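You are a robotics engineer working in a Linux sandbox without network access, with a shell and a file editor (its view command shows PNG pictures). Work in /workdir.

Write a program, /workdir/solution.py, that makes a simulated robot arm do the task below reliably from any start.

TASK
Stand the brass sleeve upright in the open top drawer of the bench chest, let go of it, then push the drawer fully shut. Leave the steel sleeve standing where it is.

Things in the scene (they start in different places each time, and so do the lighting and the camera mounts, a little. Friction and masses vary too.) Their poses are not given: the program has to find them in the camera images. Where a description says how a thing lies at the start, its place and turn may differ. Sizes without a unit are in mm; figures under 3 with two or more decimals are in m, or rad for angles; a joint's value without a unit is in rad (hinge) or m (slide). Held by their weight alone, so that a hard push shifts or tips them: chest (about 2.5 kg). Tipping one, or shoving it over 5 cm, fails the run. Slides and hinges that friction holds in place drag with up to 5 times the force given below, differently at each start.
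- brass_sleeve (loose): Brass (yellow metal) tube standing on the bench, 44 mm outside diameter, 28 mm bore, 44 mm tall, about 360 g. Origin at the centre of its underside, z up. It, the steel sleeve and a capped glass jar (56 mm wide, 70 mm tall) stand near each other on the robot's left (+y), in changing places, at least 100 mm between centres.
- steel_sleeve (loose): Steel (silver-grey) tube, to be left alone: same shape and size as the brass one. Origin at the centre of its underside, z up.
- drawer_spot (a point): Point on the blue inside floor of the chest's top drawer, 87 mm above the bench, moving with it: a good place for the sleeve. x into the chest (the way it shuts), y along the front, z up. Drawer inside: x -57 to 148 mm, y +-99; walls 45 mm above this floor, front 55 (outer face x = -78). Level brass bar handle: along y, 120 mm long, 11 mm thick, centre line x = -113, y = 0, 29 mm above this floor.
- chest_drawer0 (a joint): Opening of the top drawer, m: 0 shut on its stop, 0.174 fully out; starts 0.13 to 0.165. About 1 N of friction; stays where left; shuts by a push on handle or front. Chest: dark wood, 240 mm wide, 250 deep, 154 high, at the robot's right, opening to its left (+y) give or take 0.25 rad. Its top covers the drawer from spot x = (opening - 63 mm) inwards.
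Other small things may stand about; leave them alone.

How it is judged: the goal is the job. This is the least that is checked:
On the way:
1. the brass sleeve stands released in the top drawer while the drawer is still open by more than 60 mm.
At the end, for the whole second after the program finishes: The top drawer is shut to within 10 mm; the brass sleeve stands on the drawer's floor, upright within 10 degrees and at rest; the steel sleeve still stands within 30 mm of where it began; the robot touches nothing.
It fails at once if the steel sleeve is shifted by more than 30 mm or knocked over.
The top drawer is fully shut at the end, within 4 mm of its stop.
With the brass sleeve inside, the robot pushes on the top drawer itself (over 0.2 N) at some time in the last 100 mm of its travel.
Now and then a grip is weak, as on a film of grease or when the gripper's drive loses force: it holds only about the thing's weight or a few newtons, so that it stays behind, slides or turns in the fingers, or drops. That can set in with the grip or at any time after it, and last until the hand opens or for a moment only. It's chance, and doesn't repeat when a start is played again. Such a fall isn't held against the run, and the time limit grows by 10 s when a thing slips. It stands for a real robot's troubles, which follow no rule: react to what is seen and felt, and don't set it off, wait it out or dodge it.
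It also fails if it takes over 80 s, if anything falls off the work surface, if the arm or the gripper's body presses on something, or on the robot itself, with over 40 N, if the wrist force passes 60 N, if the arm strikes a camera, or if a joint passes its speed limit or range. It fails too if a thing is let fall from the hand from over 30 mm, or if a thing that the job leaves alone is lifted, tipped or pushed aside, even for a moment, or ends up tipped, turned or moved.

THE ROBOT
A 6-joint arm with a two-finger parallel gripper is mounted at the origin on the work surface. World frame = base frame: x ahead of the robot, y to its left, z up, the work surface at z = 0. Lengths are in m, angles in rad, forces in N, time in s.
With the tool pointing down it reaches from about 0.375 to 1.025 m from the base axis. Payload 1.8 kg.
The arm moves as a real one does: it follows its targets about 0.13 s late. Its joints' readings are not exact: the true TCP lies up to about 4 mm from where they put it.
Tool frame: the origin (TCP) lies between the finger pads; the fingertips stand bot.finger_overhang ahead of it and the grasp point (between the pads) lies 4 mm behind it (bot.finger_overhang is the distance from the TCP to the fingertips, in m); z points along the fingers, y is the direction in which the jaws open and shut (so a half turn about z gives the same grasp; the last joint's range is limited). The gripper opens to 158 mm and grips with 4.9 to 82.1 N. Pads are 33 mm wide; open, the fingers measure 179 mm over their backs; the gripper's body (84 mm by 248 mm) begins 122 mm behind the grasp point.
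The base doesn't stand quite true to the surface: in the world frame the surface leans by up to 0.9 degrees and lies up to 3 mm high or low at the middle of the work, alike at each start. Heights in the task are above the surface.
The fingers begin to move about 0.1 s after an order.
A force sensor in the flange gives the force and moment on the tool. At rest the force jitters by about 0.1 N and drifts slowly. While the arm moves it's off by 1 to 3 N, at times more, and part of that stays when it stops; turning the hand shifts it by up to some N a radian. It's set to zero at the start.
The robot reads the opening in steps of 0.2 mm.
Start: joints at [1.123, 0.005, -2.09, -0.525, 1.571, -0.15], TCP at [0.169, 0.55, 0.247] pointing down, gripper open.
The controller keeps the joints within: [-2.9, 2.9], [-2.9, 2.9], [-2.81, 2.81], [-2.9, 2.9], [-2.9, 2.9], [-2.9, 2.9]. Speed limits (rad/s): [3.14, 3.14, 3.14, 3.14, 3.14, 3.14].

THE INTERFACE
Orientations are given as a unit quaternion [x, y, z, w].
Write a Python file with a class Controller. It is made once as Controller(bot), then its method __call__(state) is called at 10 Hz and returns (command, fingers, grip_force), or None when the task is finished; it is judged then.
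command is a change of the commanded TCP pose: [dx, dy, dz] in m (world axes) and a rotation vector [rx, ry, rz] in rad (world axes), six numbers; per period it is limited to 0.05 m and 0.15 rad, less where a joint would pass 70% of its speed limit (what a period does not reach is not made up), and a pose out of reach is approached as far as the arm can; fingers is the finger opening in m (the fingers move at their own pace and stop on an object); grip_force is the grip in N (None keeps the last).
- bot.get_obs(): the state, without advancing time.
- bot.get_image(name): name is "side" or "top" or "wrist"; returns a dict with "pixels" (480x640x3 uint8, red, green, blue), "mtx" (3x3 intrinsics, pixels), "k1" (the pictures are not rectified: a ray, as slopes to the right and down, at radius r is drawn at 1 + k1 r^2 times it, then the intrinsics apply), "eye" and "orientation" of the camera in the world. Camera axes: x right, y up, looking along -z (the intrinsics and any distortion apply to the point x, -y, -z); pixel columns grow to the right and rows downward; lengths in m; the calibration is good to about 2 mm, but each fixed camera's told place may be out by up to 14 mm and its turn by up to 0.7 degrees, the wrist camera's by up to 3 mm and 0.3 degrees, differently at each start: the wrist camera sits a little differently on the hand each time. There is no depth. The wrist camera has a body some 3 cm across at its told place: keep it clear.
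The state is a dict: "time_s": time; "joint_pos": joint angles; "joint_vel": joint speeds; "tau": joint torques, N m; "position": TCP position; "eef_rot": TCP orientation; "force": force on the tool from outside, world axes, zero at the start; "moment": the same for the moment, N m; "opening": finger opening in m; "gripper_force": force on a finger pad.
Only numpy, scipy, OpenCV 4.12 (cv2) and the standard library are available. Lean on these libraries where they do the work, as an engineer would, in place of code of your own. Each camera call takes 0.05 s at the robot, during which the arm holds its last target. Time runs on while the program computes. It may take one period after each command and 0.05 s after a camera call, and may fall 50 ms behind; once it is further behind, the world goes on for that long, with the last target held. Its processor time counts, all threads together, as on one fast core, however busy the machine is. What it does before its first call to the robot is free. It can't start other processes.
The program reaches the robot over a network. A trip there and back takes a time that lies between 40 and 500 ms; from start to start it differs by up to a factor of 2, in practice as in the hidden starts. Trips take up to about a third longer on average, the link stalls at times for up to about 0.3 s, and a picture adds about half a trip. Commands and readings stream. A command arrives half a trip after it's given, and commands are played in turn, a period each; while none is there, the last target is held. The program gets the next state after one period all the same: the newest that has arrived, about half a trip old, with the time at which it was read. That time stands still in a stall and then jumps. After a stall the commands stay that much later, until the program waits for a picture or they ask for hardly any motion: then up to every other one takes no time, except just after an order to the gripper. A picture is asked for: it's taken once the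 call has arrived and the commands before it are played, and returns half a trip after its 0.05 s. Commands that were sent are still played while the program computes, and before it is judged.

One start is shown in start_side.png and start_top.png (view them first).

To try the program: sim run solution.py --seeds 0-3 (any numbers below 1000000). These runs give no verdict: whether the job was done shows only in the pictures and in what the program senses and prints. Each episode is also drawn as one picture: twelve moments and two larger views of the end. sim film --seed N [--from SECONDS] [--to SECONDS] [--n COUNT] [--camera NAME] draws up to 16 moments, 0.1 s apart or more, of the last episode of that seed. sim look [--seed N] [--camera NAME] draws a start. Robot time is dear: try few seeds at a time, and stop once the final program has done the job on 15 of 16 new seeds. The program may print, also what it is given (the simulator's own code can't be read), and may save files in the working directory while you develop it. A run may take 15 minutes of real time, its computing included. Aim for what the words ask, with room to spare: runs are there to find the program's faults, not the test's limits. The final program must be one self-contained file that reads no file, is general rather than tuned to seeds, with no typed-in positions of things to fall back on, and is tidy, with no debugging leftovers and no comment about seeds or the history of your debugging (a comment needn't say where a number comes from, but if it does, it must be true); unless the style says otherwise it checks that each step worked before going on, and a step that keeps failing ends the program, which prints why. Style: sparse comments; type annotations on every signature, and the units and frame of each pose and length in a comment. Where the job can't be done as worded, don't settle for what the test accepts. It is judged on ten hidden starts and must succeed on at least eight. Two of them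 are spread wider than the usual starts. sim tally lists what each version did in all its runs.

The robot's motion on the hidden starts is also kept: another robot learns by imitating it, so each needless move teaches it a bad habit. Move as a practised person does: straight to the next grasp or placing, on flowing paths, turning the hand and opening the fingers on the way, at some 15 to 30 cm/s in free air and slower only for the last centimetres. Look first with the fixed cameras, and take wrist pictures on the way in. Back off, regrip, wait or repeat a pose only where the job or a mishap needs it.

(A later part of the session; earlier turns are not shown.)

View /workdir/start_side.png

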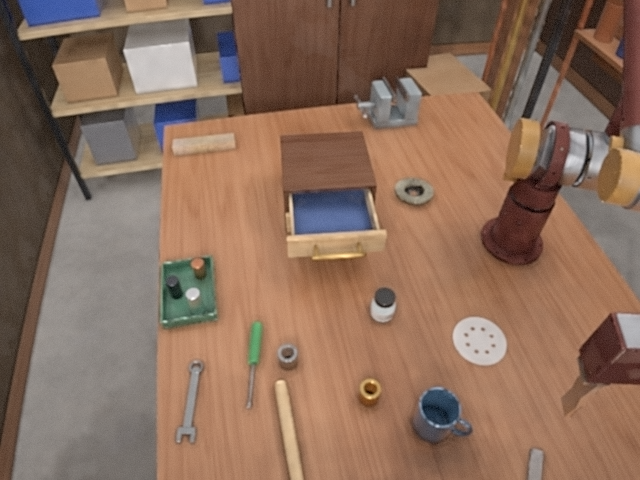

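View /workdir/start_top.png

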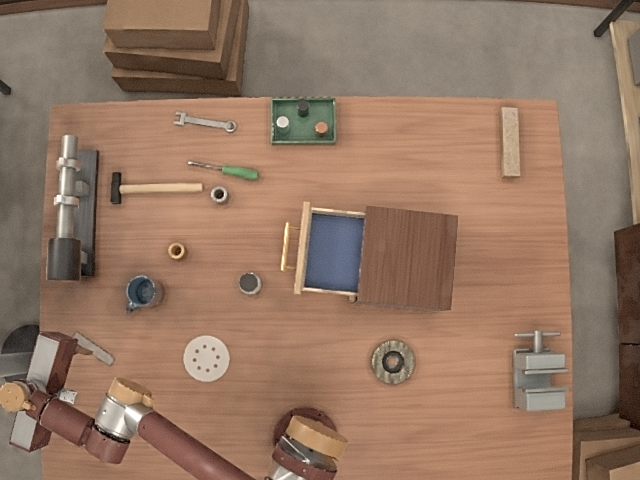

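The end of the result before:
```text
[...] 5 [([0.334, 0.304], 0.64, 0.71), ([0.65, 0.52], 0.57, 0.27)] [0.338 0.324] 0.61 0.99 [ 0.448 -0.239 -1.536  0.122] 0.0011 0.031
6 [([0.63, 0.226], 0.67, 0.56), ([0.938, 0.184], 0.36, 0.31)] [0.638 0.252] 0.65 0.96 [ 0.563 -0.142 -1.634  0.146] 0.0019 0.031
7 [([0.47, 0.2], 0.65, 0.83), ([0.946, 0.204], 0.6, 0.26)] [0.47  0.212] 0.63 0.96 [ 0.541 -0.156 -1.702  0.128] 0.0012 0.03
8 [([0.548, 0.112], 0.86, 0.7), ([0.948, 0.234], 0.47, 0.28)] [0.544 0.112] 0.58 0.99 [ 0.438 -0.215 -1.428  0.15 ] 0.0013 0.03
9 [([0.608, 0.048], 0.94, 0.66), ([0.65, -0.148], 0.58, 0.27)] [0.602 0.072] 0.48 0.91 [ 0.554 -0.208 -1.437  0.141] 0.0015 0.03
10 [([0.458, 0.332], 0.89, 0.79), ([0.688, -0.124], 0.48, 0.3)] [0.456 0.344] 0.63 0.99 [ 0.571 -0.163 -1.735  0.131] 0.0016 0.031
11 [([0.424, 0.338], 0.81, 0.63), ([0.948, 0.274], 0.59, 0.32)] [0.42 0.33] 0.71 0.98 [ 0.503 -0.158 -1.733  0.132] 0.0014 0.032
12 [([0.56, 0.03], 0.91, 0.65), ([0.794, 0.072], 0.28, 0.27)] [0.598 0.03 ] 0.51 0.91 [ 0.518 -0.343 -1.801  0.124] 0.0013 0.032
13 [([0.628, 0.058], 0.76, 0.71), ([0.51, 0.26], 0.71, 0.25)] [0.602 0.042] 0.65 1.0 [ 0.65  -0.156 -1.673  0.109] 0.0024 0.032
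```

```bash
cd /workdir; cp core.py exp.py; cat >> exp.py <<'E'
import pickle,time
def down(yaw): return Rotation.from_euler('xz',[np.pi,yaw])
def path(points,vmax=.28,acc=.6,vend=0.,rad=.05):
    P=[np.asarray(points[0],float)]
    for a,b,c in zip(points,points[1:],points[2:]):
        a,b,c=map(np.asarray,(a,b,c)); la,lc=np.linalg.norm(a-b),np.linalg.norm(c-b); r=min(rad,la/2,lc/2)
        t=np.linspace(0,1,12)[:,None]; P+=list((1-t)**2*(b+(a-b)*r/la)+2*t*(1-t)*b+t*t*(b+(c-b)*r/lc))
    P=np.array(P+[points[-1]]); s=np.r_[0,np.cumsum(np.linalg.norm(np.diff(P,axis=0),axis=1))]
    u=np.linspace(0,s[-1],200); v=np.minimum(vmax,np.minimum(np.sqrt(2*acc*u),np.sqrt(vend**2+2*acc*(s[-1]-u))))
    t=np.r_[0,np.cumsum(2*np.diff(u)/(v[1:]+v[:-1]))]; n=int(np.ceil(t[-1]/.1))
    q=np.interp(np.arange(1,n+1)*t[-1]/n,t,u)
    return np.stack([np.interp(q,s,P[:,i]) for i in range(3)],1),q/s[-1]
class Controller:
    def __init__(s,bot):
        s.bot=bot; s.st=bot.get_obs(); s.p=s.st['position'].copy(); s.r=Rotation.from_quat(s.st['eef_rot']); s.f=.158; s.g=30
        s.log=[]; s.ims=[]; s.gen=s.run(); s.tag=''
    def __call__(s,st):
        s.st=st
        c=next(s.gen,None); s.log.append((s.tag,st,s.p.copy(),s.f))
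        if c is None: pickle.dump((s.log,s.ims),open('data/exp_%d.pkl'%(time.time()*1000),'wb'))
        return c
    def look(s,n):
        im=s.bot.get_image(n); s.ims.append((s.tag,n,im,s.bot.get_obs())); return View(im)
    def step(s,p=None,r=None):
        p=s.p if p is None else p; r=s.r if r is None else r
        c=np.r_[p-s.p,(r*s.r.inv()).as_rotvec()]; s.p=np.array(p); s.r=r
        return c,s.f,s.g
    def go(s,pts,r=None,**k):
        r0=s.r; w=((r if r is not None else r0)*r0.inv()).as_rotvec()
        P,u=path([s.p]+pts,**k)
        for p,a in zip(P,u): yield s.step(p,Rotation.from_rotvec(w*a)*r0)
    def wait(s,n):
        for _ in range(n): yield s.step()
    def ring(s,v,c,h,res):
        rgb,g=v.plan(c,h,.044,res); c,b=ring_map(rgb,res); sc=np.clip(c,0,.6)*b
        sc=cv2.GaussianBlur(sc,(0,0),1.5)
        return g[np.unravel_index(sc.argmax(),sc.shape)]
    def run(s):
        top=s.look('top'); side=s.look('side'); b=s.ring(top,(.6,.2),(.3,.35),.002); d,_=find_drawer(top)
        yaw=d[2]+np.pi; s.f=.075; s.tag='tolook'
        yield from s.go([np.r_[b[:2],.14]],down(yaw))
        s.look('wrist'); s.tag='wait'
        yield from s.wait(8)
        v=s.look('wrist'); b2=s.ring(v,b,(.06,.06),.001); print(b,b2,d)
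        s.tag='desc'
        yield from s.go([np.r_[b2[:2],.07],np.r_[b2[:2],.022]],vmax=.12)
        yield from s.wait(5); s.look('wrist')
        s.f=0.03; s.tag='close'
        yield from s.wait(10); s.look('wrist'); s.tag='carry'
        ax=np.array([np.cos(d[2]),np.sin(d[2])])
        yield from s.go([np.r_[b2[:2],.2],np.r_[d[:2]+ax*.015,.2]],rad=.1)
        s.look('wrist'); s.tag='wait'
        yield from s.wait(6); v=s.look('wrist')
        m=blue_mask(v.pixels); c=max(cv2.findContours(m,cv2.RETR_EXTERNAL,cv2.CHAIN_APPROX_NONE)[0],key=len); r=v.rays(c[::3,0])
        p=np.array([d[0],d[1],d[2]])
        for sc in (.02,.005,.001):
            p=least_squares(lambda p:drawer_margin([p[0],p[1],.087,p[2],.2],v.eye,r).min(0),p,loss='cauchy',f_scale=sc).x
        print(p); s.tag='lower'
        if np.linalg.norm(p[:2]-d[:2])>.04: return
        ax=np.array([np.cos(p[2]),np.sin(p[2])])
        yield from s.go([np.r_[p[:2],.175],np.r_[p[:2],.122]],down(p[2]+np.pi),vmax=.12)
        yield from s.wait(5); f0=s.st['force'][2]; s.tag='touch'
        while s.st['force'][2]-f0<2 and s.p[2]>.098: yield s.step(s.p-[0,0,.0007])
        yield from s.wait(6); s.f=.07; s.tag='open'
        yield from s.wait(6); s.look('wrist'); s.tag='out'
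        yield from s.go([np.r_[p[:2],.18]]); s.look('wrist')
        yield from s.go([np.r_[p[:2]-ax*.16,.18],np.r_[p[:2]-ax*.16,.11]]); s.look('wrist'); s.tag='push'
        yield from s.go([np.r_[p[:2]+ax*(-.135+.115),.11]],vmax=.08); s.look('wrist')
        f0=s.st['force'][:2]@ax; s.tag='seat'
        for i in range(70):
            if f0-s.st['force'][:2]@ax>6: break
            yield s.step(s.p+np.r_[ax,0]*.001)
        yield from s.wait(8); s.look('wrist'); s.tag='back'
        yield from s.go([s.p+np.r_[-ax*.03,.04]]); s.look('wrist'); s.look('top'); s.look('side')
E
sim run exp.py --seeds 0; cat > pl.py <<'E'
import pickle,glob,sys,numpy as np,cv2
np.set_printoptions(precision=1,suppress=True,linewidth=200)
log,ims=pickle.load(open(sorted(glob.glob('data/exp_*'))[-1],'rb'))
for tag,st,p,f in log: print(tag[:5],'%.2f'%st['time_s'],p*1e3,st['position']*1e3,st['force'],'%.1f %.1f'%(st['opening']*1e3,st['gripper_force']))
I=[i[2]['pixels'][...,::-1] for i in ims[2:]]
while len(I)%3: I.append(I[0]*0)
cv2.imwrite('pics/z.png',np.vstack([np.hstack(I[i:i+3]) for i in range(0,len(I),3)]))
E
python3 pl.py
```

View /workdir/pics/z.png

```text
seed 0: ran (34.5 s)
  peaks (forces smoothed over 0.04 s; joint_speed as a share of its limit): {'wrist_N': 9.35, 'joint_speed': 0.25}
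  printed:
    [0.548 0.174 0.044] [0.54  0.169 0.044] [ 0.59479438 -0.26713833 -1.8246041   0.14558908]
    [ 0.59584221 -0.26903261 -1.80040655]
seed 0 drawn, picture: /workdir/pics/film_15_0.png
1 run
toloo 0.00 [167.8 541.6 239.3] [165.6 543.7 239.9] [0. 0. 0.] 157.8 0.0
toloo 0.74 [174.1 535.5 237.7] [165.6 543.6 239.9] [-0.1 -0.3 -0.6] 157.8 0.0
toloo 0.84 [184.7 525.3 234.9] [165.6 543.5 239.6] [ 0.  -0.4 -0.8] 157.8 0.0
toloo 0.93 [199.5 510.9 231.1] [165.6 543.6 239.8] [ 0.  -0.1 -0.8] 157.8 0.0
toloo 1.02 [218.4 492.7 226.1] [165.7 543.5 240.4] [-0.4  0.5 -1.2] 145.7 0.0
toloo 1.14 [238.1 473.6 221. ] [173.1 542.  243.4] [-0.1  1.2  0.3] 113.3 0.0
toloo 1.23 [257.9 454.5 215.8] [181.3 535.3 242.2] [-1.1  0.8 -0.3] 86.3 0.0
toloo 1.33 [277.7 435.3 210.6] [194.8 522.7 238.6] [-1.7  0.8 -0.4] 76.3 0.0
toloo 1.43 [297.5 416.2 205.5] [210.4 508.  234.9] [-0.4  0.4 -1.1] 75.1 0.0
toloo 1.54 [317.3 397.1 200.3] [232.7 486.5 229.1] [-0.8  0.7 -0.5] 74.9 0.0
toloo 1.64 [337.  378.  195.1] [252.5 467.5 224.1] [0.5 0.1 1. ] 74.9 0.0
toloo 1.73 [356.8 358.8 190. ] [270.7 449.9 219.5] [ 0.5  0.8 -0.5] 74.9 0.0
toloo 1.84 [376.6 339.7 184.8] [292.2 429.2 214. ] [-0.5  0.1 -0.5] 74.9 0.0
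toloo 1.94 [396.4 320.6 179.6] [312.1 410.  208.9] [ 0.7  0.3 -0.6] 74.9 0.0
toloo 2.02 [416.2 301.5 174.5] [328.6 393.9 205.3] [ 0.3  0.5 -1.5] 74.9 0.0
toloo 2.14 [435.9 282.4 169.3] [352.3 372.5 202. ] [-0.9  1.3  0.3] 74.9 0.0
toloo 2.24 [455.7 263.2 164.1] [372.  353.2 197. ] [-0.3 -0.3  0. ] 74.9 0.0
toloo 2.34 [475.5 244.1 158.9] [391.7 334.1 191.8] [ 0.   0.7 -0.6] 74.9 0.0
toloo 2.42 [495.3 225.  153.8] [408.2 318.2 187.6] [-0.3  0.5 -0.4] 74.9 0.0
toloo 2.53 [514.1 206.8 148.9] [427.7 296.6 180.1] [-1.7 -0.5  0.3] 74.9 0.0
toloo 2.63 [528.9 192.4 145. ] [443.9 278.3 173.3] [-1.1  0.5 -0.8] 74.9 0.0
toloo 2.74 [539.5 182.2 142.2] [465.7 258.  168.4] [-0.3  1.3 -1.1] 74.9 0.0
toloo 2.84 [545.8 176.1 140.6] [485.3 239.  163.2] [-0.6 -0.2 -0.4] 74.9 0.0
toloo 2.92 [548. 174. 140.] [499.7 225.1 159.4] [ 0.5  0.5 -0.6] 74.9 0.0
wait 3.03 [548. 174. 140.] [519.6 205.5 154. ] [ 0.7 -0.7  0.4] 74.9 0.0
wait 3.52 [548. 174. 140.] [550.3 180.3 146.6] [-1.   0.4 -0.3] 74.9 0.0
wait 3.63 [548. 174. 140.] [550.6 180.3 146.7] [-1.3  0.2 -0.6] 74.9 0.0
wait 3.73 [548. 174. 140.] [550.7 180.4 146.7] [-1.4  0.2 -0.4] 74.9 0.0
wait 3.83 [548. 174. 140.] [550.8 180.4 146.6] [-1.3  0.2 -0.4] 74.9 0.0
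wait 3.92 [548. 174. 140.] [550.9 180.4 146.6] [-1.2  0.2 -0.6] 74.9 0.0
wait 4.03 [548. 174. 140.] [550.9 180.4 146.6] [-1.4  0.7 -0.2] 74.9 0.0
wait 4.12 [548. 174. 140.] [551.1 179.9 146.6] [-0.9  0.1 -0.3] 74.9 0.0
desc 4.22 [547.7 173.8 137.1] [551.1 179.9 146.6] [-0.8  0.2 -0.2] 74.9 0.0
desc 4.72 [546.7 173.2 128.3] [551.1 179.8 146.6] [-0.8  0.4 -0.4] 74.9 0.0
desc 4.82 [545.3 172.3 116.6] [551.1 179.8 146.6] [-0.8  0.4 -0.4] 74.9 0.0
desc 4.92 [544.  171.5 104.8] [551.3 179.8 146.6] [-1.1  0.2 -0.3] 74.9 0.0
desc 5.03 [542.6 170.6  93. ] [553.1 180.1 146. ] [-1.4 -0.2 -0. ] 74.9 0.0
desc 5.12 [541.5 169.9  81.2] [554.9 180.2 141.4] [-0.9  0.   1.4] 74.9 0.0
desc 5.22 [540.7 169.4  69.4] [551.1 178.8 128.1] [ 0.  -0.7 -0.3] 74.9 0.0
desc 5.31 [540.2 169.1  57.5] [549.  178.  117.5] [ 0.  -0.3 -1.6] 74.9 0.0
desc 5.42 [540.  169.   45.6] [548.4 177.3 106.1] [-0.6  0.4 -0.3] 74.9 0.0
desc 5.52 [540.  169.   33.8] [547.2 176.4  94.3] [-0.9 -0.8  0.6] 74.9 0.0
desc 5.62 [540.  169.   24.9] [546.3 175.8  82.4] [-1.1  0.4  0.3] 74.9 0.0
desc 5.72 [540. 169.  22.] [545.8 175.4  70.6] [ 0.2 -0.6  0.2] 74.9 0.0
desc 5.82 [540. 169.  22.] [545.6 175.2  58.7] [-0.5 -0.   0.2] 74.9 0.0
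desc 5.91 [540. 169.  22.] [545.6 175.2  47.8] [-0.1 -0.3  0.2] 74.9 0.0
desc 6.02 [540. 169.  22.] [545.  175.   36.2] [-0.4  0.7 -0.5] 74.9 0.0
desc 6.12 [540. 169.  22.] [543.6 174.9  29.7] [-0.6  0.4 -1.2] 74.9 0.0
desc 6.22 [540. 169.  22.] [543.9 174.9  28.9] [-0.4 -0.4 -0.6] 74.9 0.0
close 6.33 [540. 169.  22.] [544.2 175.   29.2] [-0.2  0.   0. ] 74.9 0.0
close 6.80 [540. 169.  22.] [543.2 174.8  28.7] [-0.4  0.4  0. ] 74.9 0.0
close 6.88 [540. 169.  22.] [543.2 174.8  28.7] [-0.4  0.3 -0.3] 74.9 0.0
close 6.99 [540. 169.  22.] [543.2 174.8  28.6] [-0.1  0.4 -0.1] 74.9 0.0
close 7.10 [540. 169.  22.] [543.2 174.8  28.6] [-0.5  0.5 -0.2] 58.6 0.0
close 7.19 [540. 169.  22.] [543.  175.1  28.5] [-0.   0.6 -1.4] 42.9 29.9
close 7.30 [540. 169.  22.] [542.9 175.1  28.5] [ 0.3  0.5 -1. ] 42.9 29.9
close 7.39 [540. 169.  22.] [542.9 175.1  28.5] [-0.   0.4 -1.2] 42.9 30.0
close 7.50 [540. 169.  22.] [542.9 175.1  28.5] [ 0.1  0.2 -0.9] 42.9 30.0
close 7.59 [540. 169.  22.] [542.9 175.1  28.5] [ 0.1  0.4 -1.1] 42.9 30.0
carry 7.68 [540.  169.   24.9] [542.9 175.1  28.5] [ 0.1  0.4 -1.1] 42.9 30.0
carry 8.17 [540.  169.   33.2] [542.9 175.1  28.5] [ 0.2  0.5 -1.2] 42.9 30.0
carry 8.27 [540.  169.   47.1] [542.9 175.1  28.5] [ 0.2  0.7 -1.1] 42.9 30.0
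carry 8.37 [540.  169.   66.6] [542.9 175.1  28.5] [ 0.2  0.4 -1.2] 42.9 30.0
carry 8.47 [540.  169.   91.6] [542.5 174.9  28.6] [ 1.   0.5 -4.7] 42.9 29.9
carry 8.57 [540.  168.6 118.6] [539.8 174.6  33.6] [-0.4  0.3 -6.7] 42.9 29.9
carry 8.67 [540.5 164.7 145.2] [539.1 174.2  44.9] [-0.2 -0.7 -5.3] 42.9 29.9
carry 8.77 [541.8 153.5 169.5] [537.5 174.3  60.7] [-0.1  0.1 -5.3] 42.9 29.9
carry 8.88 [544.  134.  187.7] [537.7 173.8  83.6] [-1.  -0.6 -6.4] 42.9 29.9
carry 8.97 [546.8 109.  197.2] [538.3 174.4 109.6] [-0.4 -0.9 -3.5] 42.9 29.9
carry 9.07 [549.8  82.4 199.9] [539.  172.7 136.5] [-0.9  0.8 -3.5] 42.9 29.9
carry 9.17 [552.8  55.6 200. ] [540.1 165.4 159.7] [-0.5  1.1 -3.8] 42.9 29.9
carry 9.28 [555.9  28.8 200. ] [542.7 148.8 182.8] [-0.7  1.5 -2. ] 42.9 29.9
carry 9.38 [558.9   2.  200. ] [545.6 126.5 196.2] [-0.8  0.8 -2.2] 42.9 29.9
carry 9.45 [561.9 -24.8 200. ] [547.6 107.4 200.8] [-0.1  0.8 -2.1] 42.9 29.9
carry 9.56 [565.  -51.6 200. ] [550.   78.7 202.3] [-0.3  0.3 -4. ] 42.9 29.9
carry 9.68 [568.  -78.5 200. ] [552.8  47.6 202.1] [ 0.6 -4.  -3.5] 42.9 29.9
carry 9.78 [ 571.1 -105.3  200. ] [554.9  31.6 203. ] [-0.9  4.8 -4.2] 42.9 29.9
carry 9.85 [ 574.1 -132.1  200. ] [557.3  11.4 204.6] [-1.2 -1.1 -3.3] 42.9 29.9
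carry 9.97 [ 577.1 -158.9  200. ] [561.7 -18.1 205.9] [-2.1  1.6 -4.7] 42.9 29.9
carry 10.07 [ 580.2 -185.7  200. ] [564.5 -45.4 205.5] [-0.3  0.5 -4.8] 42.9 29.9
carry 10.18 [ 583.2 -212.5  200. ] [568.  -74.1 205.6] [-0.7  0.7 -4.1] 42.9 29.9
carry 10.27 [ 586.  -237.4  200. ] [570.9 -98.5 205.6] [-1.3 -0.1 -4.6] 42.9 29.9
carry 10.37 [ 588.2 -256.7  200. ] [ 574.  -125.2  205.5] [-0.6 -0.4 -4.6] 42.9 29.9
carry 10.47 [ 589.8 -270.5  200. ] [ 577.4 -154.   205.5] [ 0.1  0.6 -3.6] 42.9 29.9
carry 10.57 [ 590.7 -278.8  200. ] [ 580.3 -178.5  205.4] [-0.4 -0.4 -3.8] 42.9 29.9
carry 10.68 [ 591.  -281.7  200. ] [ 583.5 -206.9  205.3] [-0.4 -0.5 -3. ] 42.9 29.9
wait 10.77 [ 591.  -281.7  200. ] [ 585.9 -228.8  205.2] [-1.6 -1.2 -3.6] 42.9 29.9
wait 11.30 [ 591.  -281.7  200. ] [ 593.9 -274.7  206.3] [-1.1  0.1 -4.3] 42.9 29.9
wait 11.39 [ 591.  -281.7  200. ] [ 594.1 -274.9  206.5] [-1.1  0.1 -4.2] 42.9 29.9
wait 11.49 [ 591.  -281.7  200. ] [ 594.2 -275.   206.6] [-1.2  0.2 -4.4] 42.9 29.9
wait 11.60 [ 591.  -281.7  200. ] [ 594.2 -275.2  206.6] [-1.2  0.3 -4.4] 42.9 29.9
wait 11.70 [ 591.  -281.7  200. ] [ 594.2 -275.4  206.6] [-1.   0.2 -4.5] 42.9 29.9
lower 11.79 [ 591.5 -280.4  197.5] [ 594.1 -275.5  206.6] [-0.6  0.3 -4.8] 42.9 29.9
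lower 12.28 [ 592.9 -276.6  190.1] [ 594.1 -275.6  206.6] [-0.6  0.  -4.5] 42.9 29.9
lower 12.38 [ 594.7 -272.   179.5] [ 594.1 -275.6  206.6] [-0.7  0.5 -4.4] 42.9 29.9
lower 12.48 [ 595.7 -269.5  168.2] [ 594.1 -275.6  206.6] [-0.7  0.4 -4.2] 42.9 29.9
lower 12.57 [ 595.8 -269.   156.6] [ 594.3 -275.6  205.7] [-0.5  0.7 -3.2] 42.9 29.9
lower 12.68 [ 595.8 -269.   144.9] [ 595.6 -276.4  201.7] [-0.7 -1.4 -2.8] 42.9 29.9
lower 12.78 [ 595.8 -269.   133.3] [ 597.2 -272.9  193.3] [ 0.2  0.  -3.2] 42.9 29.9
lower 12.88 [ 595.8 -269.   124.8] [ 597.2 -267.   179.8] [-1.1  0.6 -4.2] 42.9 29.9
lower 12.97 [ 595.8 -269.   122. ] [ 598.  -264.6  167.9] [ 0.2 -0.2 -3.5] 42.9 29.9
lower 13.08 [ 595.8 -269.   122. ] [ 598.9 -263.9  155.9] [ 0.3  0.4 -2.9] 42.9 29.9
lower 13.18 [ 595.8 -269.   122. ] [ 598.9 -263.4  145.2] [-0.6  0.3 -3.5] 42.9 29.9
lower 13.28 [ 595.8 -269.   122. ] [ 598.3 -262.9  134.7] [-1.  -0.2 -5.5] 42.9 29.9
lower 13.38 [ 595.8 -269.   122. ] [ 598.  -262.7  129.1] [-1.1  0.5 -5. ] 42.9 29.9
lower 13.48 [ 595.8 -269.   122. ] [ 599.1 -263.1  128.9] [-1.6  0.6 -3.9] 42.9 29.9
touch 13.57 [ 595.8 -269.   121.3] [ 599.6 -263.4  129.4] [-0.8  0.2 -3.6] 42.9 29.9
touch 13.68 [ 595.8 -269.   120.6] [ 599.3 -263.2  129. ] [-1.3  0.3 -4.4] 42.9 29.9
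touch 13.78 [ 595.8 -269.   119.9] [ 599.6 -263.4  129.4] [-0.6  0.  -3.8] 42.9 29.9
touch 13.88 [ 595.8 -269.   119.2] [ 599.2 -263.2  128.9] [-0.9  0.4 -3.9] 42.9 29.9
touch 13.98 [ 595.8 -269.   118.5] [ 598.9 -262.9  128.5] [-1.2  0.4 -3.3] 42.9 29.9
touch 14.07 [ 595.8 -269.   117.8] [ 598.9 -263.   127.7] [-0.8  0.4 -3.8] 42.9 29.9
touch 14.18 [ 595.8 -269.   117.1] [ 598.9 -262.9  126.9] [-1.   0.6 -3.8] 42.9 29.9
touch 14.27 [ 595.8 -269.   116.4] [ 598.9 -263.   126.2] [-1.3 -0.  -3.7] 42.9 29.9
touch 14.37 [ 595.8 -269.   115.7] [ 598.9 -263.   125.5] [-1.1  0.3 -3.7] 42.9 29.9
touch 14.47 [ 595.8 -269.   115. ] [ 598.9 -263.   124.7] [-0.8 -0.1 -3.7] 42.9 29.9
touch 14.58 [ 595.8 -269.   114.3] [ 598.9 -263.   124. ] [-0.7  0.1 -4.1] 42.9 29.9
touch 14.68 [ 595.8 -269.   113.6] [ 598.9 -263.   123.3] [-0.9  0.1 -4.1] 42.9 29.9
touch 14.77 [ 595.8 -269.   112.9] [ 598.9 -263.   122.7] [-0.6  0.2 -3.8] 42.9 29.9
touch 14.88 [ 595.8 -269.   112.2] [ 598.9 -263.   121.9] [-0.6 -0.2 -4. ] 42.9 29.9
touch 14.98 [ 595.8 -269.   111.5] [ 598.9 -263.   121.2] [-0.9  0.1 -4. ] 42.9 29.9
touch 15.07 [ 595.8 -269.   110.8] [ 598.9 -263.   120.5] [-0.8 -0.1 -3.6] 42.9 29.9
touch 15.18 [ 595.8 -269.   110.1] [ 598.9 -263.   119.8] [-1.   0.1 -3.6] 42.9 29.9
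touch 15.28 [ 595.8 -269.   109.4] [ 598.9 -263.   119.1] [-0.7 -0.2 -3.7] 42.9 29.9
touch 15.38 [ 595.8 -269.   108.7] [ 598.9 -263.   118.4] [-0.7 -0.3 -3.8] 42.9 29.9
touch 15.48 [ 595.8 -269.   108. ] [ 598.9 -263.   117.7] [-1.3 -0.1 -3.6] 42.9 29.9
touch 15.57 [ 595.8 -269.   107.3] [ 598.9 -263.   117. ] [-0.9 -0.5 -3.6] 42.9 29.9
touch 15.68 [ 595.8 -269.   106.6] [ 598.9 -263.   116.3] [-0.1 -0.2 -3.8] 42.9 29.9
touch 15.78 [ 595.8 -269.   105.9] [ 598.9 -263.   115.6] [-0.4  0.2 -4.1] 42.9 29.9
touch 15.88 [ 595.8 -269.   105.2] [ 598.9 -263.   114.9] [-0.5  0.2 -4. ] 42.9 29.9
touch 15.98 [ 595.8 -269.   104.5] [ 598.9 -263.   114.2] [-0.6  0.7 -4. ] 42.9 29.9
touch 16.08 [ 595.8 -269.   103.8] [ 598.9 -263.   113.5] [-0.5  0.2 -3.9] 42.9 29.9
touch 16.17 [ 595.8 -269.   103.1] [ 598.9 -263.   112.9] [-0.7  0.3 -3.8] 42.9 29.9
touch 16.27 [ 595.8 -269.   102.4] [ 598.9 -263.   112.1] [-0.7  0.2 -3.6] 42.9 29.9
touch 16.38 [ 595.8 -269.   102.4] [ 599.4 -263.3  112. ] [-2.2  0.4 -0.4] 42.9 30.0
touch 16.40 [ 595.8 -269.   102.4] [ 599.5 -263.3  112.1] [-1.9  0.3 -1.1] 42.9 30.0
touch 16.57 [ 595.8 -269.   102.4] [ 600.3 -263.8  112. ] [-2.8  1.5  4.8] 42.9 30.0
touch 16.68 [ 595.8 -269.   102.4] [ 600.8 -264.1  111.9] [-3.7  2.2  8.3] 42.9 30.0
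touch 16.77 [ 595.8 -269.   102.4] [ 601.  -264.2  111.9] [-4.   2.1  8.6] 42.9 30.1
touch 16.88 [ 595.8 -269.   102.4] [ 601.  -264.3  111.9] [-3.8  2.4  8.6] 42.9 30.1
open 16.98 [ 595.8 -269.   102.4] [ 601.  -264.3  111.9] [-4.   2.2  8.6] 42.9 30.1
open 17.07 [ 595.8 -269.   102.4] [ 601.1 -264.3  111.9] [-3.9  2.1  8.5] 42.9 30.1
open 17.17 [ 595.8 -269.   102.4] [ 601.1 -264.3  111.9] [-3.9  2.1  8.7] 42.9 30.1
open 17.27 [ 595.8 -269.   102.4] [ 601.  -264.3  111.9] [-3.9  2.4  8.5] 42.9 30.1
open 17.38 [ 595.8 -269.   102.4] [ 600.3 -263.8  110.6] [-0.2 -0.4 -0.7] 53.1 0.0
open 17.48 [ 595.8 -269.   102.4] [ 599.3 -263.1  109.1] [-0.8 -0.  -0.7] 67.9 0.0
out 17.57 [ 595.8 -269.   104.8] [ 599.4 -263.4  109.3] [-1.1 -0.7 -0.5] 69.7 0.0
out 18.06 [ 595.8 -269.   112.1] [ 599.3 -263.2  109.1] [-0.6  0.  -0.6] 69.9 0.0
out 18.16 [ 595.8 -269.   124.2] [ 599.4 -263.3  109.3] [-0.6 -0.  -0.2] 69.9 0.0
out 18.27 [ 595.8 -269.   141.2] [ 599.3 -263.2  109.2] [-0.8  0.1 -0.7] 69.9 0.0
out 18.36 [ 595.8 -269.   158.2] [ 598.8 -262.9  108.9] [-0.3 -0.5  0.8] 69.9 0.0
out 18.46 [ 595.8 -269.   170.3] [ 594.8 -260.6  108.8] [-1.1 -0.2 -2. ] 69.9 0.0
out 18.56 [ 595.8 -269.   177.6] [ 594.9 -260.4  119.1] [-2.   0.5 -0.9] 69.9 0.0
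out 18.65 [ 595.8 -269.   180. ] [ 597.1 -262.   135.5] [-0.9  0.3 -0.8] 69.9 0.0
out 18.77 [ 596.5 -266.3  180. ] [ 597.8 -262.3  155.6] [-0.8  0.1  0.1] 69.9 0.0
out 19.24 [ 598.3 -258.4  180. ] [ 598.1 -262.4  185.1] [-0.7  0.6 -0.5] 69.9 0.0
out 19.33 [ 601.4 -245.1  180. ] [ 598.3 -262.6  185.4] [-1.   0.2 -0.9] 69.9 0.0
out 19.43 [ 605.8 -226.4  180. ] [ 598.6 -262.7  185.7] [-0.6  0.3 -0.5] 69.9 0.0
out 19.53 [ 611.4 -202.5  180. ] [ 598.8 -262.3  186.3] [-1.  -0.8 -0.6] 69.9 0.0
out 19.63 [ 617.5 -176.5  180. ] [ 601.4 -256.8  187.9] [-1.2 -0.  -0.2] 69.9 0.0
out 19.74 [ 623.6 -150.5  180. ] [ 605.3 -244.7  189.2] [-1.4 -1.5  0.6] 69.9 0.0
out 19.84 [ 629.4 -125.5  174.3] [ 607.6 -226.   187.2] [-1.8 -1.3 -1.3] 69.9 0.0
out 19.93 [ 632.1 -113.9  153.7] [ 611.  -207.1  186.2] [-1.5 -0.9 -0.1] 69.9 0.0
out 20.03 [ 632.3 -113.2  134.6] [ 617.8 -180.1  186.7] [-1.1 -0.5 -0.2] 69.9 0.0
out 20.14 [ 632.3 -113.2  120.9] [ 624.5 -152.2  186.7] [-0.3 -0.1 -0.3] 69.9 0.0
out 20.23 [ 632.3 -113.2  112.8] [ 630.2 -131.2  186.2] [-2.5 -0.3 -0.1] 69.9 0.0
out 20.33 [ 632.3 -113.2  110. ] [ 637.6 -113.7  177.5] [1.1 1.6 2.8] 69.9 0.0
push 20.44 [ 631.6 -116.1  110. ] [ 635.6 -106.6  153.6] [-0.6  1.6 -0.8] 69.9 0.0
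push 20.90 [ 629.9 -123.5  110. ] [ 636.3 -106.   118.5] [-0.8  0.   0.1] 69.9 0.0
push 21.02 [ 628.1 -131.2  110. ] [ 636.1 -105.9  117.8] [-1.   0.4  0.2] 69.9 0.0
push 21.12 [ 626.3 -138.9  110. ] [ 635.8 -105.8  117.3] [-0.9  0.1  0.1] 69.9 0.0
push 21.23 [ 624.4 -146.6  110. ] [ 635.5 -106.4  117. ] [0.  1.2 0.4] 69.9 0.0
push 21.32 [ 622.6 -154.4  110. ] [ 634.  -112.7  116.7] [-0.6  0.5 -0.1] 69.9 0.0
push 21.42 [ 620.8 -162.1  110. ] [ 632.2 -120.2  116.3] [-0.3  1.2  0.1] 69.9 0.0
push 21.52 [ 619.  -169.8  110. ] [ 630.2 -128.7  116. ] [-0.8  0.2 -0.5] 69.9 0.0
push 21.62 [ 617.2 -177.5  110. ] [ 628.6 -135.7  115.9] [-1.   3.8  0.9] 69.9 1.4
push 21.72 [ 615.4 -185.3  110. ] [ 627.6 -140.7  115.9] [-0.8  6.4  2.2] 69.9 2.2
push 21.82 [ 613.6 -193.   110. ] [ 625.2 -150.4  115.8] [0.3 3.4 0.5] 69.9 1.6
push 21.93 [ 611.8 -200.7  110. ] [ 623.1 -158.4  115.7] [0.2 5.3 1.5] 69.9 2.0
push 22.01 [ 610.  -208.4  110. ] [ 621.2 -165.8  115.7] [ 1.1  4.2 -0.5] 69.9 1.8
push 22.12 [ 608.2 -216.1  110. ] [ 618.9 -174.5  115.8] [ 2.1  3.3 -1.2] 69.9 1.8
push 22.23 [ 606.4 -223.9  110. ] [ 616.6 -182.9  115.9] [ 2.3  3.8 -1.9] 69.9 1.9
push 22.32 [ 604.6 -231.6  110. ] [ 614.7 -190.4  116.1] [ 0.9  4.6 -2.6] 69.9 1.9
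push 22.42 [ 602.8 -239.3  110. ] [ 612.8 -198.4  116.1] [-1.   4.6 -2.1] 69.9 1.9
push 22.52 [ 601.1 -246.7  110. ] [ 610.9 -206.4  116.1] [-2.1  5.3 -1.1] 69.9 1.8
push 22.61 [ 600.4 -249.6  110. ] [ 609.6 -213.   116.1] [-3.   4.5 -1.3] 69.9 1.9
seat 22.72 [ 600.2 -250.5  110. ] [ 607.9 -221.3  116.1] [-1.9  4.5 -2. ] 69.9 1.9
seat 23.21 [ 599.9 -251.5  110. ] [ 603.7 -244.5  117.2] [-0.7  3.7 -1.7] 69.9 1.0
seat 23.30 [ 599.7 -252.5  110. ] [ 603.7 -244.6  117.2] [-0.9  2.9 -1.3] 69.9 1.1
seat 23.39 [ 599.5 -253.5  110. ] [ 603.7 -244.6  117.2] [-1.1  2.8 -1.5] 69.9 1.1
seat 23.52 [ 599.3 -254.4  110. ] [ 603.6 -244.5  117.2] [-0.9  3.1 -1.1] 69.9 1.1
seat 23.62 [ 599.  -255.4  110. ] [ 603.6 -244.7  117.1] [-0.8  3.5 -0.3] 69.9 1.7
seat 23.71 [ 598.8 -256.4  110. ] [ 603.5 -245.4  117. ] [-1.3  3.8  0.6] 69.9 1.8
seat 23.81 [ 598.6 -257.3  110. ] [ 603.1 -246.7  116.9] [-0.7  3.7  0.5] 69.9 1.7
seat 23.91 [ 598.3 -258.3  110. ] [ 602.9 -247.7  116.9] [-0.5  3.8  0.6] 69.9 1.8
seat 24.01 [ 598.1 -259.3  110. ] [ 602.6 -248.7  116.8] [-0.9  3.8  0.6] 69.9 1.7
seat 24.06 [ 597.9 -260.3  110. ] [ 602.5 -249.2  116.8] [-0.5  3.8  0.1] 69.9 1.7
seat 24.06 [ 597.7 -261.2  110. ] [ 602.5 -249.2  116.8] [-0.5  3.8  0.1] 69.9 1.7
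seat 24.32 [ 597.4 -262.2  110. ] [ 601.8 -251.7  116.8] [-0.2  3.6  1. ] 69.9 1.7
seat 24.40 [ 597.2 -263.2  110. ] [ 601.7 -252.2  116.7] [0.1 3.  1. ] 69.9 1.7
seat 24.51 [ 597.  -264.2  110. ] [ 601.7 -252.2  116.7] [0.1 3.2 1.3] 69.9 1.7
seat 24.61 [ 596.8 -265.1  110. ] [ 601.5 -252.7  116.7] [0.7 4.  1.7] 69.9 1.8
seat 24.72 [ 596.5 -266.1  110. ] [ 601.1 -254.1  116.7] [-0.6  3.5  0.9] 69.9 1.7
seat 24.82 [ 596.3 -267.1  110. ] [ 600.9 -255.1  116.7] [-0.5  3.9  0.9] 69.9 1.7
seat 24.92 [ 596.1 -268.1  110. ] [ 600.6 -256.1  116.7] [-0.3  3.8  1. ] 69.9 1.7
seat 25.02 [ 595.8 -269.   110. ] [ 600.4 -257.   116.7] [-0.   3.7  1.1] 69.9 1.7
seat 25.11 [ 595.6 -270.   110. ] [ 600.2 -257.9  116.6] [0.1 3.8 0.6] 69.9 1.7
seat 25.19 [ 595.4 -271.   110. ] [ 599.9 -258.8  116.6] [0.2 3.7 0.6] 69.9 1.7
seat 25.31 [ 595.2 -272.   110. ] [ 599.6 -260.   116.6] [0.1 3.8 1.3] 69.9 1.7
seat 25.40 [ 594.9 -272.9  110. ] [ 599.4 -260.8  116.6] [0.3 3.6 1.1] 69.9 1.7
seat 25.51 [ 594.7 -273.9  110. ] [ 599.2 -261.9  116.6] [0.2 3.5 1.4] 69.9 1.7
seat 25.61 [ 594.5 -274.9  110. ] [ 598.9 -262.9  116.6] [0.3 3.6 1.3] 69.9 1.7
seat 25.71 [ 594.2 -275.8  110. ] [ 598.7 -263.8  116.6] [-0.4  3.7  1.6] 69.9 1.7
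seat 25.81 [ 594.  -276.8  110. ] [ 598.4 -264.8  116.6] [-0.2  3.8  1.8] 69.9 1.7
seat 25.91 [ 593.8 -277.8  110. ] [ 598.2 -265.8  116.6] [-0.2  3.9  1.7] 69.9 1.7
seat 26.01 [ 593.6 -278.8  110. ] [ 598.  -266.8  116.5] [-0.2  3.6  2. ] 69.9 1.7
seat 26.12 [ 593.3 -279.7  110. ] [ 597.7 -267.8  116.5] [-0.1  3.6  1.9] 69.9 1.7
seat 26.21 [ 593.1 -280.7  110. ] [ 597.5 -268.7  116.5] [-0.4  3.4  1.3] 69.9 1.7
seat 26.31 [ 592.9 -281.7  110. ] [ 597.2 -269.7  116.5] [-0.3  3.5  1. ] 69.9 1.7
seat 26.41 [ 592.7 -282.7  110. ] [ 597.  -270.7  116.5] [-0.7  3.5  1.2] 69.9 1.7
seat 26.52 [ 592.4 -283.6  110. ] [ 596.7 -271.7  116.5] [-0.9  3.9  1.4] 69.9 1.7
seat 26.60 [ 592.2 -284.6  110. ] [ 596.5 -272.5  116.5] [-1.   3.5  1.3] 69.9 1.7
seat 26.71 [ 592.  -285.6  110. ] [ 596.3 -273.6  116.5] [-0.8  3.7  0.9] 69.9 1.7
seat 26.81 [ 591.7 -286.6  110. ] [ 596.  -274.6  116.5] [-0.8  3.4  1.1] 69.9 1.7
seat 26.91 [ 591.5 -287.5  110. ] [ 595.8 -275.6  116.5] [-1.   3.8  1. ] 69.9 1.7
seat 26.92 [ 591.3 -288.5  110. ] [ 595.8 -275.6  116.5] [-0.9  3.6  1. ] 69.9 1.7
seat 26.92 [ 591.1 -289.5  110. ] [ 595.8 -275.6  116.5] [-0.9  3.6  1. ] 69.9 1.7
seat 27.22 [ 590.8 -290.5  110. ] [ 595.1 -278.6  116.5] [-1.   4.2  1. ] 69.9 1.7
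seat 27.32 [ 590.6 -291.4  110. ] [ 594.8 -279.6  116.5] [-0.6  4.2  0.7] 69.9 1.7
seat 27.41 [ 590.4 -292.4  110. ] [ 594.6 -280.5  116.5] [-0.8  4.   1.3] 69.9 1.7
seat 27.51 [ 590.2 -293.4  110. ] [ 594.4 -281.4  116.5] [-0.7  4.6  1.6] 69.9 1.7
seat 27.61 [ 589.9 -294.4  110. ] [ 594.1 -282.4  116.5] [-1.4  4.3  1.4] 69.9 1.7
seat 27.71 [ 589.7 -295.3  110. ] [ 593.9 -283.4  116.5] [-1.6  4.3  1.3] 69.9 1.7
seat 27.81 [ 589.5 -296.3  110. ] [ 593.7 -284.4  116.5] [-1.5  4.1  1.3] 69.9 1.7
seat 27.92 [ 589.2 -297.3  110. ] [ 593.4 -285.4  116.4] [-1.7  4.1  1.1] 69.9 1.7
seat 28.01 [ 589.  -298.2  110. ] [ 593.3 -286.2  116.4] [-2.1  4.1  1.1] 69.9 1.7
seat 28.12 [ 588.8 -299.2  110. ] [ 593.  -287.2  116.4] [-2.2  4.4  1.2] 69.9 1.7
seat 28.22 [ 588.6 -300.2  110. ] [ 592.8 -288.2  116.4] [-2.3  4.5  0.9] 69.9 1.7
seat 28.31 [ 588.3 -301.2  110. ] [ 592.6 -289.1  116.4] [-2.1  4.3  0.9] 69.9 1.7
seat 28.41 [ 588.1 -302.1  110. ] [ 592.4 -290.1  116.4] [-1.9  4.2  1.1] 69.9 1.7
seat 28.42 [ 587.9 -303.1  110. ] [ 592.4 -290.1  116.4] [-2.3  4.5  1.3] 69.9 1.7
seat 28.42 [ 587.6 -304.1  110. ] [ 592.4 -290.1  116.4] [-2.3  4.5  1.3] 69.9 1.7
seat 28.71 [ 587.4 -305.1  110. ] [ 592.4 -290.7  116.3] [-2.9  8.6  3.7] 70.1 3.6
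seat 28.81 [ 587.2 -306.   110. ] [ 592.7 -291.2  116.4] [-1.8  8.7  3.2] 70.1 3.7
seat 28.92 [ 587. -307.  110.] [ 593.  -291.7  116.5] [-1.6  8.9  2.8] 70.1 4.0
seat 29.01 [ 586.7 -308.   110. ] [ 593.1 -292.3  116.6] [-0.7  9.1  2.7] 69.9 4.1
seat 29.11 [ 586.5 -309.   110. ] [ 593.1 -293.1  116.6] [-0.5  8.6  2.3] 69.9 4.1
seat 29.21 [ 586.3 -309.9  110. ] [ 593.1 -294.   116.7] [-0.1  8.3  1.6] 69.9 4.1
seat 29.31 [ 586.1 -310.9  110. ] [ 592.9 -295.   116.7] [0.1 8.2 1.7] 69.9 4.0
seat 29.40 [ 585.8 -311.9  110. ] [ 592.7 -295.8  116.7] [0.1 8.3 1.7] 69.9 4.1
seat 29.51 [ 585.6 -312.9  110. ] [ 592.4 -296.9  116.7] [-0.   8.8  1.5] 69.9 4.1
seat 29.59 [ 585.4 -313.8  110. ] [ 592.2 -297.7  116.7] [-0.4  8.7  1.6] 69.9 4.1
seat 29.71 [ 585.1 -314.8  110. ] [ 592.  -298.9  116.6] [0.5 8.6 1.4] 69.9 4.1
seat 29.81 [ 584.9 -315.8  110. ] [ 591.7 -299.8  116.6] [0.3 9.3 1.8] 69.9 4.1
seat 29.90 [ 584.7 -316.7  110. ] [ 591.5 -300.7  116.6] [0.1 9.1 1.4] 69.9 4.1
seat 30.01 [ 584.5 -317.7  110. ] [ 591.3 -301.8  116.6] [0.4 8.8 1.8] 69.9 4.1
seat 30.11 [ 584.5 -317.7  110. ] [ 591.1 -302.7  116.6] [0.2 8.3 1.9] 69.9 4.1
seat 30.15 [ 584.5 -317.7  110. ] [ 591.  -303.2  116.6] [0.1 8.5 2.2] 69.9 4.1
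seat 30.15 [ 584.5 -317.7  110. ] [ 591.  -303.2  116.6] [0.1 8.5 2.2] 69.9 4.1
seat 30.41 [ 584.5 -317.7  110. ] [ 590.4 -305.7  116.6] [1.4 8.  0.9] 69.9 3.9
seat 30.52 [ 584.5 -317.7  110. ] [ 590.2 -306.8  116.7] [0.9 7.5 1.5] 69.9 4.0
seat 30.62 [ 584.5 -317.7  110. ] [ 590.1 -307.6  116.7] [1.7 9.3 1.2] 69.9 2.8
seat 30.72 [ 584.5 -317.7  110. ] [ 589.9 -308.2  116.7] [1.2 9.2 0.8] 69.9 2.6
seat 30.80 [ 584.5 -317.7  110. ] [ 589.9 -308.4  116.7] [1.  6.7 0.3] 69.9 3.5
back 30.91 [ 584.8 -316.1  112.2] [ 589.9 -308.4  116.7] [-0.9  5.9  3.1] 69.9 5.0
back 31.46 [ 586.  -311.2  118.9] [ 589.9 -308.6  116.7] [1.4 6.6 0.4] 69.9 3.4
back 31.56 [ 587.9 -303.1  130. ] [ 589.9 -308.6  116.7] [1.4 6.6 0.5] 69.9 3.4
back 31.67 [ 589.8 -295.   141.1] [ 589.9 -308.6  116.7] [1.3 6.5 0.3] 69.9 3.4
back 31.76 [ 590.9 -290.1  147.8] [ 589.7 -308.5  116.7] [2.8 5.8 0.5] 69.9 3.0
back 31.86 [ 591.3 -288.5  150. ] [ 587.1 -307.9  117.7] [ 2.6  2.8 -3.8] 69.9 1.8
back 31.97 [ 591.3 -288.5  150. ] [ 585.8 -305.6  127.5] [-1.9 -1.  -1.5] 69.9 0.0
```

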